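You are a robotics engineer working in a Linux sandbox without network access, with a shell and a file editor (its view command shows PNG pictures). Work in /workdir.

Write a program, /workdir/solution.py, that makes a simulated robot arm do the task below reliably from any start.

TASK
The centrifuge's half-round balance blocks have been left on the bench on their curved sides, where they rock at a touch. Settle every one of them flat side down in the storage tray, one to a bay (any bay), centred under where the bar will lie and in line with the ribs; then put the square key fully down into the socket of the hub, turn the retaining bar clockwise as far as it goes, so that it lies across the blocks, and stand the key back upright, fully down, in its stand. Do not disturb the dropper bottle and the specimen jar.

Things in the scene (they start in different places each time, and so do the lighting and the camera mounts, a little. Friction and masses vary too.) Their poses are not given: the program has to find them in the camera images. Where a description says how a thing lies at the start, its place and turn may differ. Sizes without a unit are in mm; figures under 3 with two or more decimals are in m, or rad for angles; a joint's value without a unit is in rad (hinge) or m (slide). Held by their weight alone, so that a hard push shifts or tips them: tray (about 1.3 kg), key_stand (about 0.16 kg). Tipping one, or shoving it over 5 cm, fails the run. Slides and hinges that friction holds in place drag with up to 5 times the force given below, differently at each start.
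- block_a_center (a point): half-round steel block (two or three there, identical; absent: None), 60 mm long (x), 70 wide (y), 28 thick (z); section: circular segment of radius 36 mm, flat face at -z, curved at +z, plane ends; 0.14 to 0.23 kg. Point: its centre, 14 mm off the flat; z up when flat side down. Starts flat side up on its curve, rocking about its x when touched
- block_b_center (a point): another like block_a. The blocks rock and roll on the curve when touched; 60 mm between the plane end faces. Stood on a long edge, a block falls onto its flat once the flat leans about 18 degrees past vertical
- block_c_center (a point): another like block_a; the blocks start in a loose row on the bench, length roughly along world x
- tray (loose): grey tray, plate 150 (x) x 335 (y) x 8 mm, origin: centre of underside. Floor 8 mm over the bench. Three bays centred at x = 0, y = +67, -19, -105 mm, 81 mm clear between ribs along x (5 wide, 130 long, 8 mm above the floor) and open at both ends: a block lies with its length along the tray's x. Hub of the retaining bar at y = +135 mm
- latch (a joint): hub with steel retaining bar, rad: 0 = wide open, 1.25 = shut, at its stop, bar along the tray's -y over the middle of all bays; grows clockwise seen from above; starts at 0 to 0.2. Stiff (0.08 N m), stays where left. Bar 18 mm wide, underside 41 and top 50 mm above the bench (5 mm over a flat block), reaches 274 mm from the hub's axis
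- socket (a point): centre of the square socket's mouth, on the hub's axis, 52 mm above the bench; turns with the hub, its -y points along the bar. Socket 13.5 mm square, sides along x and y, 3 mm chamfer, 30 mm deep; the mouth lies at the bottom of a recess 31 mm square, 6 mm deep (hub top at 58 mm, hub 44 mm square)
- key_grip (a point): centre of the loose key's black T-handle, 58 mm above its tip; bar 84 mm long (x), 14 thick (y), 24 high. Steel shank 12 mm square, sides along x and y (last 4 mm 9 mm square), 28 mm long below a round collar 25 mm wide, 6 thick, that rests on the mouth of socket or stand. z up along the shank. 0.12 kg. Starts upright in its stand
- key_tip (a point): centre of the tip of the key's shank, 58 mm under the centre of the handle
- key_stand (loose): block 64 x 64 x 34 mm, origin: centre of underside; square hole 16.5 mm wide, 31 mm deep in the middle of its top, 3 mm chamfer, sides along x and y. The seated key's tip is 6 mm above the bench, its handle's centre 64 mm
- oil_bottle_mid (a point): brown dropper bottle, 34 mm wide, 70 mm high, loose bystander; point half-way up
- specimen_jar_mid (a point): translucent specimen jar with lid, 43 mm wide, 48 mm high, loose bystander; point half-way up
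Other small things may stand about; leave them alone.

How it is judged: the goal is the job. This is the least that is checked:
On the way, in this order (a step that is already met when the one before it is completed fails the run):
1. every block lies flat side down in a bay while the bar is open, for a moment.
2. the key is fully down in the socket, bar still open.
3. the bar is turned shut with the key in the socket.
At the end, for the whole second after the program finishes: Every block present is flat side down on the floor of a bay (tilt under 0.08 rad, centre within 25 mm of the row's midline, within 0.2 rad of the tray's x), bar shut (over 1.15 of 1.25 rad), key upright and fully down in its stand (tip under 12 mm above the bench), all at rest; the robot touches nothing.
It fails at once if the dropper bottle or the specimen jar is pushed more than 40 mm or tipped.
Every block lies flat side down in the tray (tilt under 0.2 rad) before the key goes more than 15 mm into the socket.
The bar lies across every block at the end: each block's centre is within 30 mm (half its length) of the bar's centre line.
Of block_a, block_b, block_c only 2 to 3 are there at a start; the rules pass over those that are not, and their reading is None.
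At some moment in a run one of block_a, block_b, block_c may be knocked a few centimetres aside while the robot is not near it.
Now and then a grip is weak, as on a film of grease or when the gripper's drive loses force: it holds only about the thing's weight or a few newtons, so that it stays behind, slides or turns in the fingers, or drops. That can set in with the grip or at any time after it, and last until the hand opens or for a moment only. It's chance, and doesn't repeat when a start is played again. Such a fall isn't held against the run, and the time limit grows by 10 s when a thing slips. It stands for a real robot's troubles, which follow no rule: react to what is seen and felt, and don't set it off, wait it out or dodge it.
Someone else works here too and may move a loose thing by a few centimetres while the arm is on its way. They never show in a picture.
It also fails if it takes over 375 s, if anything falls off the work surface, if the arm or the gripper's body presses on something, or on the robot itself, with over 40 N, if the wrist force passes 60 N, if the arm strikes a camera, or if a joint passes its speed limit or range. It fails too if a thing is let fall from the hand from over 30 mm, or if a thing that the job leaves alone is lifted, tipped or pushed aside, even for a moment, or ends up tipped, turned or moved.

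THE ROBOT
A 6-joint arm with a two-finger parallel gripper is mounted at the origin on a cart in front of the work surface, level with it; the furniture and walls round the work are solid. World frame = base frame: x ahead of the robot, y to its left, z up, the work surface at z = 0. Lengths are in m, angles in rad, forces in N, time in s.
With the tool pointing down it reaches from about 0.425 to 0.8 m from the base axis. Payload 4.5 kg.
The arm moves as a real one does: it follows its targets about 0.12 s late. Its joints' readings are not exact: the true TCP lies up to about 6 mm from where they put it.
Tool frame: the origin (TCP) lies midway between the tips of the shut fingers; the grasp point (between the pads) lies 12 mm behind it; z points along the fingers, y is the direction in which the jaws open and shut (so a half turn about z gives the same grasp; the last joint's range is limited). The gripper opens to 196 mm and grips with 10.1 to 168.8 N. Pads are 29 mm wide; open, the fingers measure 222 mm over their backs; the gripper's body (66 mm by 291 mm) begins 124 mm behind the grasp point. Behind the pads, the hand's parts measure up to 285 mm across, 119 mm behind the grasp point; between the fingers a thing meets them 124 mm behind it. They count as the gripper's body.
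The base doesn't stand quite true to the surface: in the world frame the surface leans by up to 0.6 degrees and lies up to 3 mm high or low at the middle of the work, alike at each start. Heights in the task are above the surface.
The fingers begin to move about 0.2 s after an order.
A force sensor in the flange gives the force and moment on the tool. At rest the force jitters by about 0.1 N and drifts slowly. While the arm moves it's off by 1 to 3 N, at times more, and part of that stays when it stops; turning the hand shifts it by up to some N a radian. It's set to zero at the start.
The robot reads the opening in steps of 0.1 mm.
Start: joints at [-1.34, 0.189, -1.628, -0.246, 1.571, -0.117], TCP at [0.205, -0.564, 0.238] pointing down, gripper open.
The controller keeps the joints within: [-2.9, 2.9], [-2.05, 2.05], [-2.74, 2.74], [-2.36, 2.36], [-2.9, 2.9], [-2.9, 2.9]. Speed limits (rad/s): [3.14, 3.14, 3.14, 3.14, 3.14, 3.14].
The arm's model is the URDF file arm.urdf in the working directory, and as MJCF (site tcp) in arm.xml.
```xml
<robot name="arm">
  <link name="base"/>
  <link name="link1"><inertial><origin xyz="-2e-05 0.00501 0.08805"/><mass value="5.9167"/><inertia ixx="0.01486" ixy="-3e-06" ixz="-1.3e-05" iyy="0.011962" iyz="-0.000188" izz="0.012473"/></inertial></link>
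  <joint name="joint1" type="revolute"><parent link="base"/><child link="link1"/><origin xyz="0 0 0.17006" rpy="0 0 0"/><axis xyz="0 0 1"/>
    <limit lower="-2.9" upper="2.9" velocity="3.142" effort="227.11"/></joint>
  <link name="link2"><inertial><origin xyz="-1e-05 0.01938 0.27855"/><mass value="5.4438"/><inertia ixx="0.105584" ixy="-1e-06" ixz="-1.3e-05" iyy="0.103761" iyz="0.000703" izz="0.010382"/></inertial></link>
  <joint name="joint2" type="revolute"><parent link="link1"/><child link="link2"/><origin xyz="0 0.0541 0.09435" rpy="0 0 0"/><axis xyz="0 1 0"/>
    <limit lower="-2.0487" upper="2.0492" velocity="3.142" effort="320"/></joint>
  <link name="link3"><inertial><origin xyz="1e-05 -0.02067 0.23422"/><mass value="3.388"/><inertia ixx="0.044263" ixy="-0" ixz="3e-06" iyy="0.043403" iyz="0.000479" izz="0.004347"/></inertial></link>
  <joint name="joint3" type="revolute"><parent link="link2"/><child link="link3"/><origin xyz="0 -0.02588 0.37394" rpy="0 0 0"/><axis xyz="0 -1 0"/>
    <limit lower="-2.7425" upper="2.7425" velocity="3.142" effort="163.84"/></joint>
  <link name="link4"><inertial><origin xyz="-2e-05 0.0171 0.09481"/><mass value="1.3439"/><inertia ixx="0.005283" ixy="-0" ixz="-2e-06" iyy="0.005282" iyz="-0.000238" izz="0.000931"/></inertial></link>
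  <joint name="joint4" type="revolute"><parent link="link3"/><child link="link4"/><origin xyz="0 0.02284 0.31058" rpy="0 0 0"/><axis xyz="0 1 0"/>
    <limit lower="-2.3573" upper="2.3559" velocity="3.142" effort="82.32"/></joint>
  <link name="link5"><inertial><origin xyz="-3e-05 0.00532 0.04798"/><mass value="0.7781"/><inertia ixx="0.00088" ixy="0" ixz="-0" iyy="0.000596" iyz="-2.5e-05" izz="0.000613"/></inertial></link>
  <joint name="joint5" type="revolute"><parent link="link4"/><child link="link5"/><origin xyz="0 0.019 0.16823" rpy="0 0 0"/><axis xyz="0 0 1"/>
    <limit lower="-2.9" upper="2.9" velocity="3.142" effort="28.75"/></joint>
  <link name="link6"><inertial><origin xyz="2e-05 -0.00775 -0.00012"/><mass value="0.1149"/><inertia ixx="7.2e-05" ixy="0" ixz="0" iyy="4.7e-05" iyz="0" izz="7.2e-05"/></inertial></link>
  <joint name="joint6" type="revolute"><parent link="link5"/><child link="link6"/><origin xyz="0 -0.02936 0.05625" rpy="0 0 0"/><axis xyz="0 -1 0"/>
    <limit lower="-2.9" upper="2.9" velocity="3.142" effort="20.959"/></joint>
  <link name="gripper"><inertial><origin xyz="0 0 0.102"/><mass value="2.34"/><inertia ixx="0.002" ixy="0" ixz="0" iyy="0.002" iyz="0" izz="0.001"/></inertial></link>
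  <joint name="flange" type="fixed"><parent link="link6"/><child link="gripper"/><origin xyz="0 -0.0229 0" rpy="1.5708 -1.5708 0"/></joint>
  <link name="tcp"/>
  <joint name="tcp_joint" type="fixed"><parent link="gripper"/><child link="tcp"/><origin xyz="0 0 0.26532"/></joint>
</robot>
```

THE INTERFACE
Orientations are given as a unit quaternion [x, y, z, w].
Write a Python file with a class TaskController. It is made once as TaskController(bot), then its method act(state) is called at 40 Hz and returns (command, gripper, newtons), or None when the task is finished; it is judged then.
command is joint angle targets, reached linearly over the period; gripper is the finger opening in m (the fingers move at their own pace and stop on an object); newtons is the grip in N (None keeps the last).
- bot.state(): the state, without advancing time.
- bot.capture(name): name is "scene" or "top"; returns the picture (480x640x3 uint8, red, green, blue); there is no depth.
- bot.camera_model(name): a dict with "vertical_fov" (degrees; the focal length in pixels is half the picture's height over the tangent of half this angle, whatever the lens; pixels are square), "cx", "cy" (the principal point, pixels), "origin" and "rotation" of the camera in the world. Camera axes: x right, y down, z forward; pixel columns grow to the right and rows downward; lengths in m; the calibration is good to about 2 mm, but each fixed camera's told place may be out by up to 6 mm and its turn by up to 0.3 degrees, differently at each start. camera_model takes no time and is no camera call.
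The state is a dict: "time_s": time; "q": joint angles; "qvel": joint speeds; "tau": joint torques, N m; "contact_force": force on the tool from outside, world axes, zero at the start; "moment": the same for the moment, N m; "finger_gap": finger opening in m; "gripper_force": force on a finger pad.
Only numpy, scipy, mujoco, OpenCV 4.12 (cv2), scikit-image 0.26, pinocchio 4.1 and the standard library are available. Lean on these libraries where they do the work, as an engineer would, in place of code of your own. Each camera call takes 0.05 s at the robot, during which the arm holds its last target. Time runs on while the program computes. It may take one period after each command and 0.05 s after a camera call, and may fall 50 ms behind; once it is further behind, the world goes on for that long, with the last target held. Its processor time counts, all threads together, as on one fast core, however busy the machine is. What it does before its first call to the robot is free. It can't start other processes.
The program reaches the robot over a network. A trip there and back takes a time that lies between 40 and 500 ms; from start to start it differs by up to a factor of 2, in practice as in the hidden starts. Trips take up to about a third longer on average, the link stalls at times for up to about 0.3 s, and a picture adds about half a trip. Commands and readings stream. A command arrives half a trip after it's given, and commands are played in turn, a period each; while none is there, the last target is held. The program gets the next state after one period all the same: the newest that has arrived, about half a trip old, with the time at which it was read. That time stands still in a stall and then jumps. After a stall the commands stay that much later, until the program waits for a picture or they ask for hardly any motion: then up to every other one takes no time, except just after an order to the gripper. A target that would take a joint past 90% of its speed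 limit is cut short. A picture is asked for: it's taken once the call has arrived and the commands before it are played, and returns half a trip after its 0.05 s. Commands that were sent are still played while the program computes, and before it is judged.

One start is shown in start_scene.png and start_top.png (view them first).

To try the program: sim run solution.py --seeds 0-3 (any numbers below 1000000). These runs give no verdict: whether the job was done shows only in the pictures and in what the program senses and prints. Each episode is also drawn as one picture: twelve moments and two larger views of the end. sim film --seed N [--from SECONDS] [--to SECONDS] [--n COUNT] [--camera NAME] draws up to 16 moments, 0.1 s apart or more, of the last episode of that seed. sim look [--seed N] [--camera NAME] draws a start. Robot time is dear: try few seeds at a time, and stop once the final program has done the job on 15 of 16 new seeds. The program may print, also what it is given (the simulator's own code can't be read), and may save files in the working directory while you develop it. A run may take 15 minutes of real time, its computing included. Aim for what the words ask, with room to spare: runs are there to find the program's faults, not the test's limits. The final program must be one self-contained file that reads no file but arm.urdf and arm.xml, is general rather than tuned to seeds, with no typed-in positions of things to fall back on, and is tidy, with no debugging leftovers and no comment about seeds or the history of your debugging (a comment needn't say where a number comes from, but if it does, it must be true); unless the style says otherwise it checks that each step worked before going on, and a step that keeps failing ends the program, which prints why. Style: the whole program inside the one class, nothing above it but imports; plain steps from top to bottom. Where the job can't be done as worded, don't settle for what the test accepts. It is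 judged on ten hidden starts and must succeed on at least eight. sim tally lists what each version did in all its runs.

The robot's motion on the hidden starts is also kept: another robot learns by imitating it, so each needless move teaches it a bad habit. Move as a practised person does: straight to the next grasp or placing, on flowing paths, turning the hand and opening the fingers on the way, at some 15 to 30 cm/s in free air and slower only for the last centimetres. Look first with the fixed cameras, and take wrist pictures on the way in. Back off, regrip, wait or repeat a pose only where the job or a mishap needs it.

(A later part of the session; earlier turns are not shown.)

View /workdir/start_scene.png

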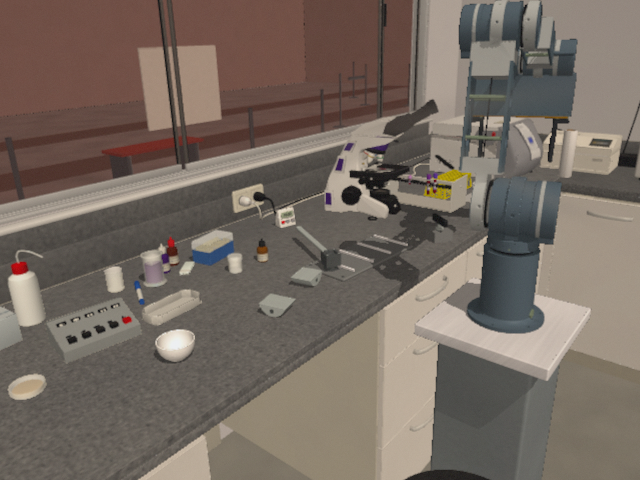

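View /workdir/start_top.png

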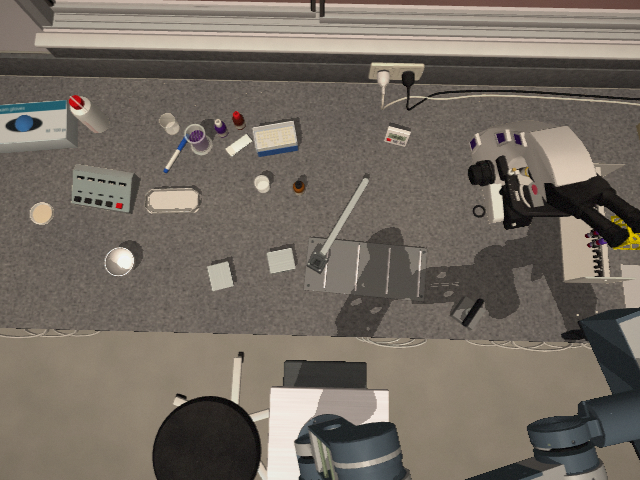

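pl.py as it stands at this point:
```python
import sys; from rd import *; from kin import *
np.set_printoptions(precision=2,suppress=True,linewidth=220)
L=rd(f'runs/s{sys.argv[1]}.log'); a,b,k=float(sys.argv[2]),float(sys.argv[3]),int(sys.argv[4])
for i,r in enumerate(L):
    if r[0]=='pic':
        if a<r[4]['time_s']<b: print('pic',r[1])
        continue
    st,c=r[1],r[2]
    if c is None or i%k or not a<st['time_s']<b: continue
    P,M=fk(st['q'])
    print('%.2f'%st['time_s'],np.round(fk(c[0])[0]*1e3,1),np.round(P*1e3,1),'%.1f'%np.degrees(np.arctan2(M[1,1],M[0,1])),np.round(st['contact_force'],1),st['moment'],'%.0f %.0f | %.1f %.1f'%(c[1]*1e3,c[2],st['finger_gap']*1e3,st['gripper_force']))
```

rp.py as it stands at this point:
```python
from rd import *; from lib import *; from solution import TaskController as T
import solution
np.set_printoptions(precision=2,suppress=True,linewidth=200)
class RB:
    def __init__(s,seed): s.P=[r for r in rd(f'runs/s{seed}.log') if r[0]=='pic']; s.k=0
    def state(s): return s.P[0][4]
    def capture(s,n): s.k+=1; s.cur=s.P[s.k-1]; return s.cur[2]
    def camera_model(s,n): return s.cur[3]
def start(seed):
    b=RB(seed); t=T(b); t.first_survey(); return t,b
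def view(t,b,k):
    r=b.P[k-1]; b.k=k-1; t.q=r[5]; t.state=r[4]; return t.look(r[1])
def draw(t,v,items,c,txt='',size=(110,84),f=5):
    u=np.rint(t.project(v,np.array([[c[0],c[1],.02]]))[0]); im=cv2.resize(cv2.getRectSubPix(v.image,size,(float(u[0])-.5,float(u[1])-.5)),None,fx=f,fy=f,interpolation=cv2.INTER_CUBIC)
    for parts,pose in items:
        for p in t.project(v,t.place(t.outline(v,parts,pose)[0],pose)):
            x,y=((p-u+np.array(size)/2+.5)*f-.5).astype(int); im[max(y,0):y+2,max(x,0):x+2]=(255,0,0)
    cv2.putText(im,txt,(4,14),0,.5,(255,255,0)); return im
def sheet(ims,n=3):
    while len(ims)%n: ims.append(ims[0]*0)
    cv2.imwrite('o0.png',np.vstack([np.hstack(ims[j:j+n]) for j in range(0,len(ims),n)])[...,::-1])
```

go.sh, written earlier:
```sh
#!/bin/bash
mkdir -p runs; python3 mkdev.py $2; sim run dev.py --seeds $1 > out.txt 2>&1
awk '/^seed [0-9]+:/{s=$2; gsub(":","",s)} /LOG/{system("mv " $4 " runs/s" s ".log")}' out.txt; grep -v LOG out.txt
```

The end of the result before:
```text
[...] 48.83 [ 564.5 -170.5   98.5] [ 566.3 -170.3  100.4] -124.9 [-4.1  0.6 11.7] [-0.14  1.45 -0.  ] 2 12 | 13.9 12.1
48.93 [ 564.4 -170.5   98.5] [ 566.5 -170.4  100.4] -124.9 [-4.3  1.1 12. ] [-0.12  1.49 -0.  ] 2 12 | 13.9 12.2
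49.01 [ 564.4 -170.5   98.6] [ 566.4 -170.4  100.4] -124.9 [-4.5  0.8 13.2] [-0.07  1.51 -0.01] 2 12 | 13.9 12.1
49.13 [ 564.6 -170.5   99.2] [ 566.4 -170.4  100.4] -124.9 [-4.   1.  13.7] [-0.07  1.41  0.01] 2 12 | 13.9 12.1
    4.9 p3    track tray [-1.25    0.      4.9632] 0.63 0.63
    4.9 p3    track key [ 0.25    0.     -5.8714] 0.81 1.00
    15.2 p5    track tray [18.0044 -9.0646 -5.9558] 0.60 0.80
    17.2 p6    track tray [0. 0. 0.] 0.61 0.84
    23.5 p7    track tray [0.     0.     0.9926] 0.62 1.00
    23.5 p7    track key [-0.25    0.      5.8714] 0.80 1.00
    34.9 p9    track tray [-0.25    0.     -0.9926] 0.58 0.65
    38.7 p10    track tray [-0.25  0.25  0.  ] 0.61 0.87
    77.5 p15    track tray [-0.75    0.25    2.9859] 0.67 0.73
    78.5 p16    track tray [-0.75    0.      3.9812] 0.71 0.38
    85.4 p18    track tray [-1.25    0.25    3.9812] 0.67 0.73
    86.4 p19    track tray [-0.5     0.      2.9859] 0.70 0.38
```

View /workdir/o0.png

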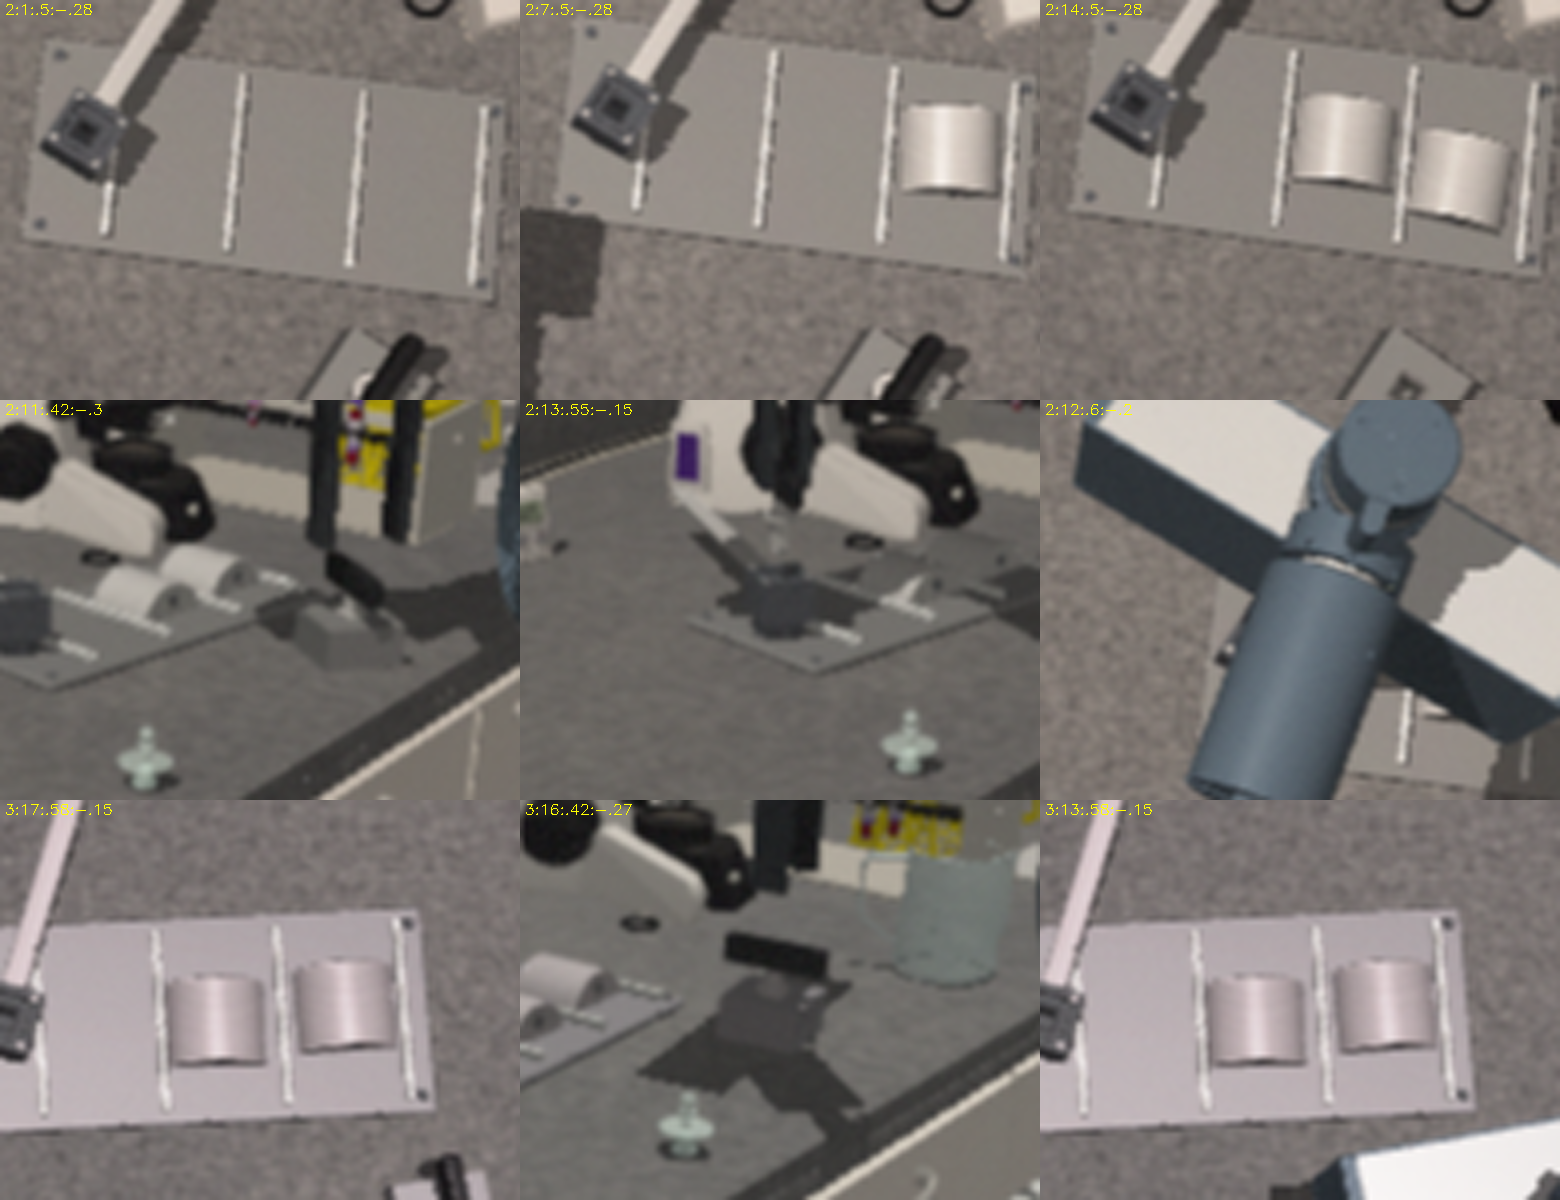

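```bash
cd /workdir; python3 pl.py 2 49.2 71.5 9 | cut -c1-120; python3 - <<'E'
from rp import *
ims=[]
for s,k in ((2,14),(3,17),(0,12)):
    t,b=start(s); v=view(t,b,k); t.find_tray(v); h=t.socket()
    parts=t.shapes['hub']+[(t.box((-.00975,.00975),(-.00975,.00975),[.052]),-1)]
    ims.append(draw(t,v,[(parts,h)],h,size=(40,40),f=15))
    print(h,t.fit(v,parts[2:],h,turn=False))
sheet(ims)
E
```

View /workdir/o0.png

```text
49.33 [ 565.5 -170.3  103.5] [ 566.4 -170.5  100.3] -124.9 [-3.8  1.3 15. ] [-0.01  1.37 -0.  ] 2 12 | 13.9 12.1
49.55 [ 560.  -169.5  104.4] [ 566.3 -170.4  100.3] -124.9 [-2.8  0.7 12.1] [-0.17  1.   -0.01] 2 12 | 13.9 12.1
49.78 [ 553.6 -168.7  104.4] [ 564.5 -169.5  102. ] -124.9 [-0.   0.8 -2.2] [-0.07  0.02 -0.  ] 2 12 | 13.9 12.1
50.01 [ 552.  -168.4  104.4] [ 559.8 -168.5  104.3] -124.9 [ 1.4  0.3 -0. ] [-0.02 -0.09 -0.  ] 2 12 | 13.9 12.1
50.23 [ 552.  -168.4  104. ] [ 553.7 -168.3  104.5] -124.9 [1.  0.7 0.7] [-0.04 -0.1  -0.01] 2 12 | 13.9 12.1
50.46 [ 552.  -168.4  103.1] [ 552.3 -168.5  104.6] -124.9 [ 3.8 -0.1 -0.9] [-0.47 -0.98 -0.01] 2 12 | 13.9 12.1
50.68 [ 552.  -168.5  102.2] [ 552.3 -168.6  104.5] -124.9 [2.9 0.2 0.7] [-0.4  -0.75 -0.01] 2 12 | 13.9 12.1
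50.88 [ 552.  -168.5  101.5] [ 552.5 -168.7  104.4] -124.9 [-0.   1.5  7.8] [ 0.08  0.31 -0.01] 2 12 | 13.9 12.1
51.12 [ 552.  -168.4  101.5] [ 553.2 -169.1  104.2] -124.9 [-1.5  2.2 13.6] [ 0.19  0.8  -0.01] 2 12 | 13.9 12.1
51.33 [ 551.8 -168.4  101.5] [ 553.5 -169.3  104.1] -124.9 [-2.1  1.8 15. ] [ 0.13  0.81 -0.01] 2 12 | 13.9 12.1
51.55 [ 552.6 -168.8  104.4] [ 553.5 -169.3  104.1] -124.9 [-2.4  1.5 15.6] [ 0.15  0.86 -0.02] 2 12 | 13.9 12.1
51.79 [ 555.4 -167.1  108.1] [ 553.5 -169.3  104.1] -124.9 [-1.8  2.1 15.5] [ 0.13  0.78 -0.  ] 2 12 | 13.9 12.1
52.03 [ 559.1 -162.7  108.1] [ 552.5 -168.8  104.7] -124.9 [ 3.  -0.9 -2. ] [-0.65 -0.91 -0.03] 2 12 | 13.9 12.1
52.25 [ 559.4 -162.4  108.1] [ 555.4 -166.5  107.6] -124.9 [ 0.3  1.1 -0.9] [-0.03  0.02 -0.01] 2 12 | 13.9 12.1
52.47 [ 559.4 -162.4  107.4] [ 558.8 -163.   108.3] -124.9 [-0.   0.8 -1.4] [ 0.03 -0.01 -0.02] 2 12 | 13.9 12.1
52.71 [ 559.4 -162.4  106.5] [ 559.2 -162.5  108. ] -124.9 [-0.3  0.5 -1.4] [-0.01 -0.   -0.  ] 2 12 | 13.9 12.1
52.92 [ 559.4 -162.4  105.6] [ 559.6 -162.6  107.5] -124.9 [ 0.1  0.8 -1.4] [ 0.  0. -0.] 2 12 | 13.9 12.1
53.14 [ 559.4 -162.4  104.7] [ 559.5 -162.6  106.6] -124.9 [-0.2  1.1 -1.1] [-0.01 -0.   -0.01] 2 12 | 13.9 12.1
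53.38 [ 559.4 -162.4  103.8] [ 559.4 -162.5  105.5] -124.9 [-0.   1.2 -1.2] [-0.02 -0.   -0.02] 2 12 | 13.9 12.1
53.60 [ 559.4 -162.4  102.9] [ 559.4 -162.5  104.6] -124.9 [ 0.3  1.  -1. ] [-0.01 -0.01 -0.02] 2 12 | 13.9 12.1
53.82 [ 559.4 -162.4  102. ] [ 559.9 -162.6  104.3] -124.9 [-1.1  1.6  4.9] [0.15 0.37 0.  ] 2 12 | 13.9 12.1
54.05 [ 559.4 -162.4  102. ] [ 560.5 -162.8  104.2] -124.9 [-2.2  1.9 10.5] [0.3  0.72 0.01] 2 12 | 13.9 12.1
54.28 [ 559.3 -162.4  102. ] [ 561.  -163.   104.1] -124.9 [-2.6  1.7 12.8] [ 0.25  0.92 -0.01] 2 12 | 13.9 12.1
54.49 [ 559.6 -162.5  103.2] [ 561.  -163.   104.1] -124.9 [-2.9  1.6 13.1] [ 0.24  0.9  -0.  ] 2 12 | 13.9 12.1
54.73 [ 560.5 -164.4  107.8] [ 561.  -163.   104.1] -124.9 [-3.   1.5 13.6] [ 0.23  0.91 -0.01] 2 12 | 13.9 12.1
54.92 [ 558.9 -170.7  108.1] [ 560.8 -163.   104.2] -124.9 [0.3 0.1 5.9] [-0.24 -0.26 -0.01] 2 12 | 13.9 12.1
55.17 [ 557.5 -175.9  108.1] [ 559.8 -164.4  106.3] -124.9 [-0.4  1.2 -1.1] [ 0.   -0.02 -0.02] 2 12 | 13.9 12.1
55.38 [ 557.4 -176.3  108.1] [ 558.7 -170.6  107.6] -124.9 [ 0.5  0.6 -1.6] [-0.02  0.01 -0.01] 2 12 | 13.9 12.1
55.62 [ 557.4 -176.3  107.4] [ 557.5 -175.8  108. ] -124.9 [ 0.4  1.  -1.2] [-0.06  0.   -0.  ] 2 12 | 13.9 12.1
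55.83 [ 557.4 -176.3  106.5] [ 557.4 -176.2  108. ] -124.9 [ 0.5  1.6 -1.3] [-0.01  0.01 -0.01] 2 12 | 13.9 12.1
56.08 [ 557.4 -176.3  105.6] [ 557.9 -176.4  108.4] -124.9 [ 0.4  1.  -1. ] [-0.02 -0.   -0.01] 2 12 | 13.9 12.1
56.31 [ 557.4 -176.3  104.7] [ 557.7 -176.3  107.4] -124.9 [-0.1  1.  -1.5] [-0.01 -0.   -0.  ] 2 12 | 13.9 12.1
56.53 [ 557.4 -176.3  103.8] [ 557.5 -176.2  106.1] -124.9 [ 0.5  1.4 -1.3] [-0.01 -0.   -0.01] 2 12 | 13.9 12.1
56.76 [ 557.4 -176.3  102.9] [ 557.4 -176.3  105.1] -124.9 [ 0.1  1.  -1. ] [-0.01 -0.   -0.03] 2 12 | 13.9 12.1
56.96 [ 557.4 -176.3  102. ] [ 557.6 -176.3  104.4] -124.9 [0.1 0.8 1. ] [ 0.06  0.14 -0.01] 2 12 | 13.9 12.1
57.21 [ 557.4 -176.3  101.3] [ 558.1 -176.6  104.2] -124.9 [-1.5  2.3  7.5] [ 0.28  0.6  -0.01] 2 12 | 13.9 12.1
57.43 [ 557.4 -176.2  101.3] [ 558.7 -176.9  104.1] -124.9 [-2.5  2.5 11.6] [ 0.4   0.8  -0.01] 2 12 | 13.9 12.1
57.66 [ 557.3 -176.2  101.3] [ 559.3 -177.1  103.9] -124.9 [-2.1  2.1 14. ] [ 0.28  0.78 -0.02] 2 12 | 13.9 12.1
57.88 [ 558.  -176.5  103.6] [ 559.3 -177.1  103.9] -124.9 [-2.1  2.2 15.2] [ 0.26  0.76 -0.01] 2 12 | 13.9 12.1
58.02 [ 560.  -175.   107.8] [ 559.3 -177.1  103.9] -124.9 [-2.4  2.  15. ] [ 0.22  0.76 -0.02] 2 12 | 13.9 12.1
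58.33 [ 562.2 -168.8  107.9] [ 558.8 -176.9  104.2] -124.9 [1.1 0.7 3.7] [-0.21 -0.32  0.  ] 2 12 | 13.9 12.1
58.56 [ 563.7 -164.5  107.9] [ 559.2 -174.9  106.2] -124.9 [-0.1  0.8 -0.9] [-0.06  0.01 -0.01] 2 12 | 13.9 12.1
58.77 [ 563.8 -164.4  107.9] [ 561.9 -169.   107.4] -124.9 [-0.8  1.  -1.4] [-0.01 -0.01 -0.01] 2 12 | 13.9 12.1
58.97 [ 563.8 -164.4  107.1] [ 563.5 -165.   107.8] -124.9 [ 0.2  1.1 -1.3] [ 0.03 -0.03 -0.01] 2 12 | 13.9 12.1
59.23 [ 563.8 -164.4  106.2] [ 563.7 -164.4  107.9] -124.9 [-0.2  0.7 -1.2] [-0.01 -0.   -0.02] 2 12 | 13.9 12.1
59.46 [ 563.8 -164.4  105.3] [ 564.4 -164.6  108.1] -124.9 [ 0.6  0.5 -0.8] [-0.02 -0.01  0.  ] 2 12 | 13.9 12.1
59.66 [ 563.8 -164.4  104.4] [ 564.  -164.5  106.6] -124.9 [ 0.4  0.4 -0.6] [-0.01  0.   -0.01] 2 12 | 13.9 12.1
59.90 [ 563.8 -164.4  103.5] [ 563.8 -164.4  105.3] -124.9 [ 0.3  1.  -0.7] [-0.02  0.   -0.01] 2 12 | 13.9 12.1
60.10 [ 563.8 -164.4  102.6] [ 563.8 -164.4  104.5] -124.9 [ 0.1  1.  -0.7] [-0.03  0.02 -0.01] 2 12 | 13.9 12.1
60.36 [ 563.8 -164.4  101.8] [ 564.4 -164.6  104.2] -124.9 [-1.5  1.3  6.2] [ 0.22  0.5  -0.01] 2 12 | 13.9 12.1
60.58 [ 563.8 -164.4  101.8] [ 564.9 -164.8  104. ] -124.9 [-2.4  1.9 10.8] [0.41 0.76 0.  ] 2 12 | 13.9 12.1
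60.80 [ 563.8 -164.4  101.8] [ 565.3 -165.1  103.9] -124.9 [-2.9  1.8 13.1] [ 0.28  0.96 -0.01] 2 12 | 13.9 12.1
61.03 [ 564.2 -164.6  103.5] [ 565.3 -165.1  103.9] -124.9 [-2.8  1.8 12.8] [ 0.24  0.95 -0.  ] 2 12 | 13.9 12.1
61.26 [ 563.6 -166.4  107.7] [ 565.3 -165.1  103.9] -124.9 [-3.   1.9 12.5] [ 0.25  0.93 -0.01] 2 12 | 13.9 12.1
61.45 [ 558.5 -170.5  107.9] [ 565.  -164.9  104.2] -124.9 [1.3 0.2 2.9] [-0.15 -0.31 -0.02] 2 12 | 13.9 12.1
61.68 [ 554.2 -174.   107.9] [ 562.9 -166.4  106.8] -124.9 [ 0.7  1.4 -0.9] [-0.01 -0.07 -0.01] 2 12 | 13.9 12.1
61.88 [ 553.8 -174.2  107.9] [ 559.1 -169.6  107.5] -124.9 [ 0.6  1.8 -0.8] [ 0.    0.   -0.01] 2 12 | 13.9 12.1
62.16 [ 553.8 -174.2  107.2] [ 554.1 -173.9  107.8] -124.9 [ 0.6  0.9 -1.3] [-0.04  0.03  0.  ] 2 12 | 13.9 12.1
62.38 [ 553.8 -174.2  106.3] [ 553.8 -174.3  107.8] -124.9 [ 1.   1.6 -1.2] [-0.02  0.    0.  ] 2 12 | 13.9 12.1
62.61 [ 553.8 -174.2  105.4] [ 554.  -174.4  107.9] -124.9 [ 0.4  1.4 -0.4] [-0.03  0.03 -0.  ] 2 12 | 13.9 12.1
62.83 [ 553.8 -174.2  104.5] [ 553.9 -174.3  106.7] -124.9 [ 0.7  1.2 -1.4] [-0.01  0.01  0.  ] 2 12 | 13.9 12.1
63.06 [ 553.8 -174.2  103.6] [ 553.8 -174.3  105.4] -124.9 [ 0.5  1.4 -0.7] [-0.02  0.   -0.01] 2 12 | 13.9 12.1
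63.28 [ 553.8 -174.2  102.7] [ 553.8 -174.3  104.4] -124.9 [ 0.   1.4 -0.8] [-0.02  0.   -0.01] 2 12 | 13.9 12.1
63.51 [ 553.8 -174.2  101.8] [ 554.2 -174.5  104.1] -124.9 [-0.3  1.5  4.7] [ 0.17  0.38 -0.01] 2 12 | 13.9 12.1
63.71 [ 553.8 -174.2  101.7] [ 554.7 -174.6  104. ] -124.9 [-1.7  1.8  9.7] [ 0.33  0.73 -0.02] 2 12 | 13.9 12.1
63.95 [ 553.7 -174.2  101.7] [ 555.3 -174.9  103.8] -124.9 [-1.9  2.  13. ] [ 0.27  0.76 -0.  ] 2 12 | 13.9 12.1
64.17 [ 554.  -174.4  102.8] [ 555.4 -174.9  103.8] -124.9 [-2.5  2.1 13.3] [ 0.32  0.88 -0.02] 2 12 | 13.9 12.1
64.41 [ 555.1 -173.5  107.6] [ 555.4 -175.   103.8] -124.9 [-2.2  1.9 13.3] [0.39 0.77 0.01] 2 12 | 13.9 12.1
64.58 [ 554.1 -167.2  107.8] [ 555.3 -174.9  103.9] -124.9 [0.1 1.6 9.1] [ 0.03  0.02 -0.02] 2 12 | 13.9 12.1
64.84 [ 553.7 -164.7  107.8] [ 554.2 -172.9  106.2] -124.9 [ 0.4  1.  -1.2] [-0.04  0.03 -0.01] 2 12 | 13.9 12.1
65.08 [ 553.7 -164.7  107.5] [ 554.1 -166.8  107.8] -124.9 [ 3.2 -1.4 -2.3] [-0.75 -0.77 -0.02] 2 12 | 13.9 12.1
65.31 [ 553.8 -164.7  106.6] [ 554.  -165.   108.1] -124.9 [ 2.4 -1.3 -0.8] [-0.81 -0.8   0.01] 2 12 | 13.9 12.1
65.50 [ 553.9 -164.8  105.7] [ 554.  -164.9  108. ] -124.9 [ 2.9 -1.8 -1.4] [-0.81 -0.88 -0.01] 2 12 | 13.9 12.1
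65.76 [ 554.1 -164.9  104.8] [ 554.1 -164.8  107.3] -124.9 [ 3.3 -1.2 -0.7] [-0.67 -0.93 -0.02] 2 12 | 13.9 12.1
65.94 [ 554.2 -164.9  103.9] [ 554.1 -164.8  106.2] -124.9 [ 3.3 -1.1 -0.6] [-0.72 -1.   -0.01] 2 12 | 13.9 12.1
66.18 [ 554.3 -165.   103.3] [ 554.4 -165.   105.5] -124.9 [-0.3  0.3  7.5] [-0.07  0.31 -0.  ] 2 12 | 13.9 12.1
66.38 [ 554.3 -165.   103.3] [ 554.9 -165.2  105.2] -124.9 [-1.6  0.8 10.9] [-0.04  0.67 -0.  ] 2 12 | 13.9 12.1
66.66 [ 554.3 -165.   103.4] [ 555.3 -165.4  104.9] -124.9 [-1.8  0.  12.7] [-0.17  0.73  0.  ] 2 12 | 13.9 12.1
66.85 [ 554.9 -165.3  106.6] [ 555.3 -165.4  104.9] -124.9 [-1.7  0.3 12.8] [-0.17  0.76 -0.01] 2 12 | 13.9 12.1
67.08 [ 558.4 -168.6  109. ] [ 555.3 -165.4  104.9] -124.9 [-2.1  0.5 12.5] [-0.17  0.75  0.  ] 2 12 | 13.9 12.1
67.33 [ 562.8 -173.3  109. ] [ 554.8 -165.1  105.9] -124.9 [ 2.6 -0.7 -3. ] [-0.6  -0.78 -0.01] 2 12 | 13.9 12.1
67.54 [ 563.9 -174.4  108.9] [ 558.8 -168.6  108.6] -124.9 [-0.2  1.1 -1.7] [-0.01 -0.01 -0.02] 2 12 | 13.9 12.1
67.78 [ 563.9 -174.4  108.6] [ 563.2 -173.5  108.9] -124.9 [ 0.2  1.1 -1.3] [-0.03 -0.03 -0.01] 2 12 | 13.9 12.1
67.97 [ 563.9 -174.4  107.7] [ 563.8 -174.2  108.9] -124.9 [-0.3  1.7 -0.9] [-0.02 -0.02 -0.02] 2 12 | 13.9 12.1
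68.23 [ 563.9 -174.4  106.8] [ 563.8 -174.3  108.4] -124.9 [ 0.4  1.2 -0.7] [-0.02  0.   -0.02] 2 12 | 13.9 12.1
68.45 [ 563.9 -174.4  105.9] [ 564.1 -174.4  107.8] -124.9 [ 0.4  1.  -1.5] [-0.01  0.01 -0.01] 2 12 | 13.9 12.1
68.68 [ 563.9 -174.4  105. ] [ 563.9 -174.4  106.6] -124.9 [-0.   1.2 -0.8] [-0.02  0.02 -0.01] 2 12 | 13.9 12.1
68.89 [ 563.9 -174.4  104.1] [ 563.9 -174.4  105.7] -124.9 [ 0.2  1.  -0.7] [-0.01 -0.   -0.01] 2 12 | 13.9 12.1
69.12 [ 563.9 -174.4  103.2] [ 563.9 -174.3  104.8] -124.9 [ 0.3  1.1 -1.3] [-0.01  0.01 -0.01] 2 12 | 13.9 12.1
69.35 [ 563.9 -174.4  102.3] [ 563.9 -174.3  104. ] -124.9 [-0.1  1.2 -1.2] [-0.02  0.02 -0.  ] 2 12 | 13.9 12.1
69.58 [ 563.9 -174.4  101.4] [ 563.9 -174.3  103. ] -124.9 [-0.   1.  -0.9] [-0.02  0.   -0.01] 2 12 | 13.9 12.1
69.81 [ 563.9 -174.4  100.5] [ 563.9 -174.3  102.1] -124.9 [-0.   1.1 -0.5] [-0.04 -0.01 -0.01] 2 12 | 13.9 12.1
70.03 [ 563.9 -174.4   99.6] [ 563.9 -174.3  101.3] -124.9 [-0.1  0.7 -0.5] [-0.03  0.   -0.01] 2 12 | 13.9 12.1
70.26 [ 563.9 -174.4   98.7] [ 563.9 -174.3  100.4] -124.9 [-0.4  1.1 -0.6] [-0.02  0.03 -0.01] 2 12 | 13.9 12.1
70.48 [ 563.9 -174.4   97.9] [ 564.4 -174.6  100.2] -124.9 [-1.5  1.9  5.9] [ 0.25  0.55 -0.02] 2 12 | 13.9 12.1
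70.71 [ 563.8 -174.3   97.9] [ 564.8 -174.8  100. ] -124.9 [-3.   1.9 11.2] [ 0.32  1.09 -0.02] 2 12 | 13.9 12.1
70.92 [ 563.6 -174.3   97.9] [ 565.3 -175.    99.9] -124.9 [-3.5  1.5 13.5] [ 0.2   1.18 -0.02] 2 12 | 13.9 12.1
71.16 [ 563.6 -174.3  100.6] [ 565.3 -175.    99.8] -124.9 [-3.6  1.9 14.4] [ 0.21  1.19 -0.01] 2 12 | 13.9 12.1
71.33 [ 556.3 -182.7  120.5] [ 565.2 -175.    99.8] -124.9 [-3.1  1.9 14.6] [ 0.27  1.08 -0.01] 2 12 | 13.9 12.1
[ 0.57 -0.17  0.95] (array([ 0.57, -0.16,  0.95]), np.float64(0.5293025811374326), np.float64(1.0))
[0.57 0.03 1.27] (array([0.57, 0.03, 1.27]), np.float64(0.5197010961581368), np.float64(1.0))
[0.69 0.04 0.89] (array([0.69, 0.04, 0.89]), np.float64(0.5086904085423669), np.float64(1.0))
```

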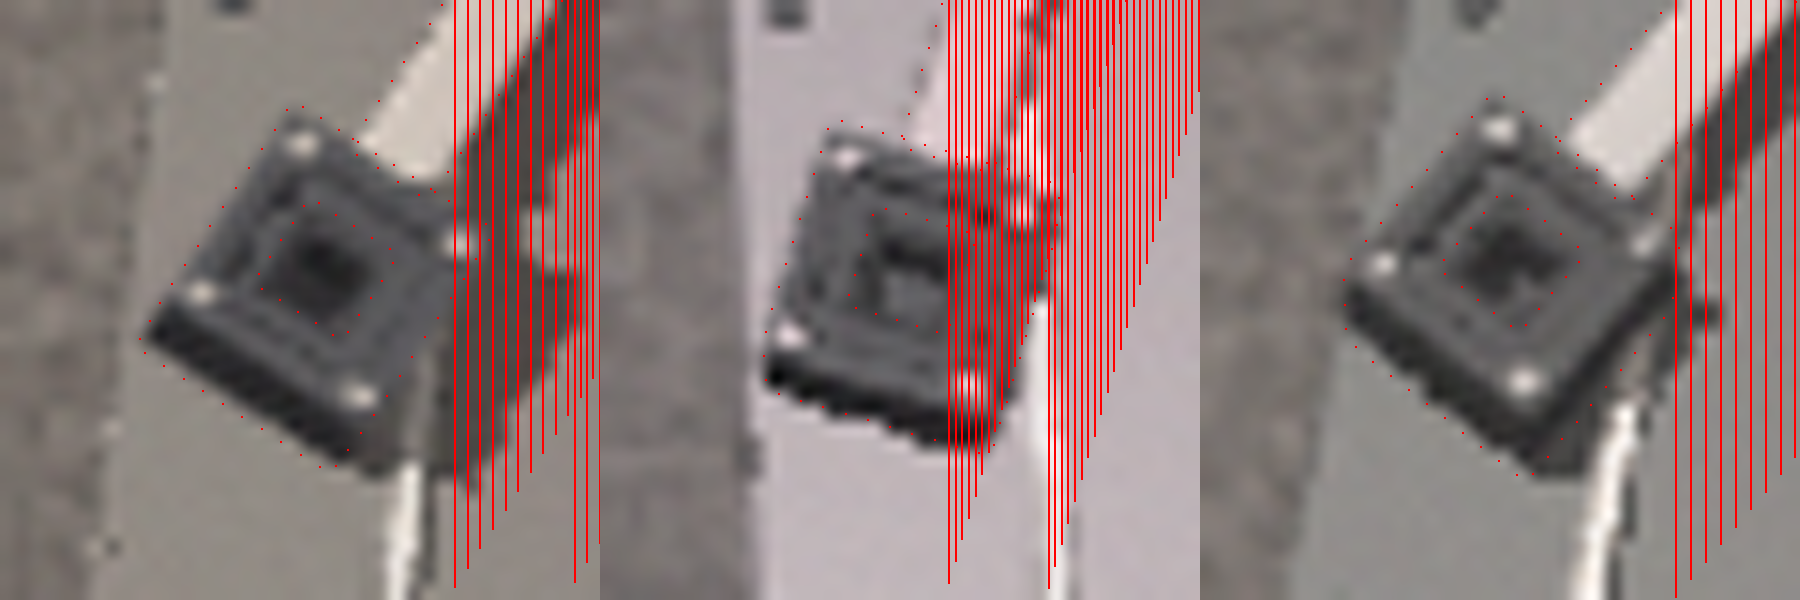

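```bash
cd /workdir; cat > x1.py <<'E'
def job(self):
    self.first_survey()
    yield from self.hover_over(self.key, .092, self.key.pose[2] + np.pi / 2, .05)
    yield from self.take_key()
    yield from self.travel_to(self.tray, lambda: self.key_over(self.socket(), .075, self.SHUT + .45))
    start=self.key_over(self.socket(), .056)
    yield from self.glide(self.line(start,.05))
    c,turn=self.tcp(start); self.force=40
    for u,v in [(0,8),(0,6),(0,5),(0,4),(0,3),(0,2),(0,1),(0,-2),(0,-3),(0,-4),(0,-6),(6,0),(4,0),(2,0),(-2,0),(-4,0),(-6,0),(0,0),(0,-1)]:
        tip=c+.001*(u*turn[:,0]+v*turn[:,1])
        yield from self.glide(self.line(self.solve(tip,turn,self.q),.03)); yield from self.wait(.4)
        F=[]
        for _ in range(8): yield; F.append(self.state['contact_force'])
        rest=np.mean(F,0); f=np.zeros(3)
        while np.linalg.norm(f)<2.5 and tip[2]>c[2]-.016:
            tip[2]-=.004/40; self.q=self.solve(tip,turn,self.q); yield
            f+=.5*(self.state['contact_force']-rest-f)
        p=self.tcp(self.state['q'])[0]; yield from self.wait(.3)
        F=[]
        for _ in range(8): yield; F.append(self.state['contact_force'])
        f=np.mean(F,0)-rest; p2=self.tcp(self.state['q'])[0]
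        print('PROBE',u,v,np.round((p-c)@turn*1e3,1),np.round((p2-c)@turn*1e3,1),np.round(f@turn,1))
        tip[2]=c[2]; yield from self.glide(self.line(self.solve(tip,turn,self.q),.03)); yield from self.wait(.2)
Base.job=job
E
./go.sh 1 x1.py | grep -E "PROBE|seed|peak|hand|rror"
```

```text
seed 1: ran (77.68 s, 0.48 s of it while the program computed)
  peaks (forces smoothed over 0.04 s; joint_speed as a share of its limit): {'wrist_N': 11.47, 'joint_speed': 0.17}; upsets: ['block_b knocked at 41.4 s']
    3.4 p3    hand True [-3.    9.25] [-3.    9.25] 0.72 0.69
    7.3 p5    hand True [-4.3888  9.3363] [-1.    1.25] 0.71 0.72
    11.1 p6 PROBE 0 8 [0.3 8.  3. ] [1.1 7.9 3.2] [ -1.8   0.3 -10. ]
    14.1 p6 PROBE 0 6 [0.3 5.9 3.1] [0.9 5.8 3.5] [-1.9 -0.4 -9.3]
    17.1 p6 PROBE 0 5 [0.3 4.9 3.3] [-0.1  4.7  5.1] [-0.1 -1.9 -1. ]
    21.0 p6 PROBE 0 4 [0.3 4.  7.1] [0.8 3.9 7.6] [ -3.6   0.7 -10.7]
    26.9 p6 PROBE 0 3 [-0.   2.9 14.7] [-0.   2.9 16. ] [-0.2 -0.2 -1. ]
    33.2 p6 PROBE 0 2 [ 0.   2.  14.8] [ 0.  2. 16.] [-0.4 -0.1 -1.1]
    37.6 p6 PROBE 0 1 [0.2 1.  7.1] [-0.1  1.3  8.9] [-0.6  1.3 -2.8]
    40.8 p6 PROBE 0 -2 [ 0.3 -2.1  3. ] [ 1.2 -2.2  3.3] [ -2.1   0.2 -11.2]
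    43.8 p6 PROBE 0 -3 [ 0.3 -3.   3. ] [ 1.2 -3.2  3.2] [ -1.8   0.2 -10.1]
    46.6 p6 PROBE 0 -4 [ 0.3 -4.   2.9] [ 1.1 -4.2  3.1] [ -2.3   0.3 -10.6]
    49.5 p6 PROBE 0 -6 [ 0.4 -6.1  2.9] [ 1.2 -6.2  3. ] [ -2.2   0.3 -10.6]
    52.7 p6 PROBE 6 0 [ 6.3 -0.1  3. ] [ 7.1 -0.2  3.1] [ -2.2   0.7 -10.1]
    55.6 p6 PROBE 4 0 [ 4.3 -0.1  3. ] [ 5.1 -0.2  3.2] [-1.9  0.2 -9.8]
    59.5 p6 PROBE 2 0 [ 2.1 -0.   7. ] [ 2.8 -0.1  7.1] [ -5.7   0.5 -11.4]
    63.7 p6 PROBE -2 0 [-1.8 -0.   7. ] [-1.  -0.1  7.2] [-2.1  0.7 -9.8]
    66.8 p6 PROBE -4 0 [-3.7 -0.   3.1] [-3.9  0.   4.8] [ 2.3  0.6 -0.7]
    69.7 p6 PROBE -6 0 [-5.8 -0.1  3.1] [-5.8  0.1  4.5] [ 2.3  1.7 -1.4]
    72.8 p6 PROBE 0 0 [ 0.3 -0.   3. ] [ 1.1 -0.2  3.1] [ -1.7   0.3 -10.6]
    75.7 p6 PROBE 0 -1 [ 0.3 -1.   3. ] [ 1.1 -1.2  3.1] [ -2.1   0.  -10.4]
seed 1 drawn, picture: /workdir/pics/film_46_1.png
```

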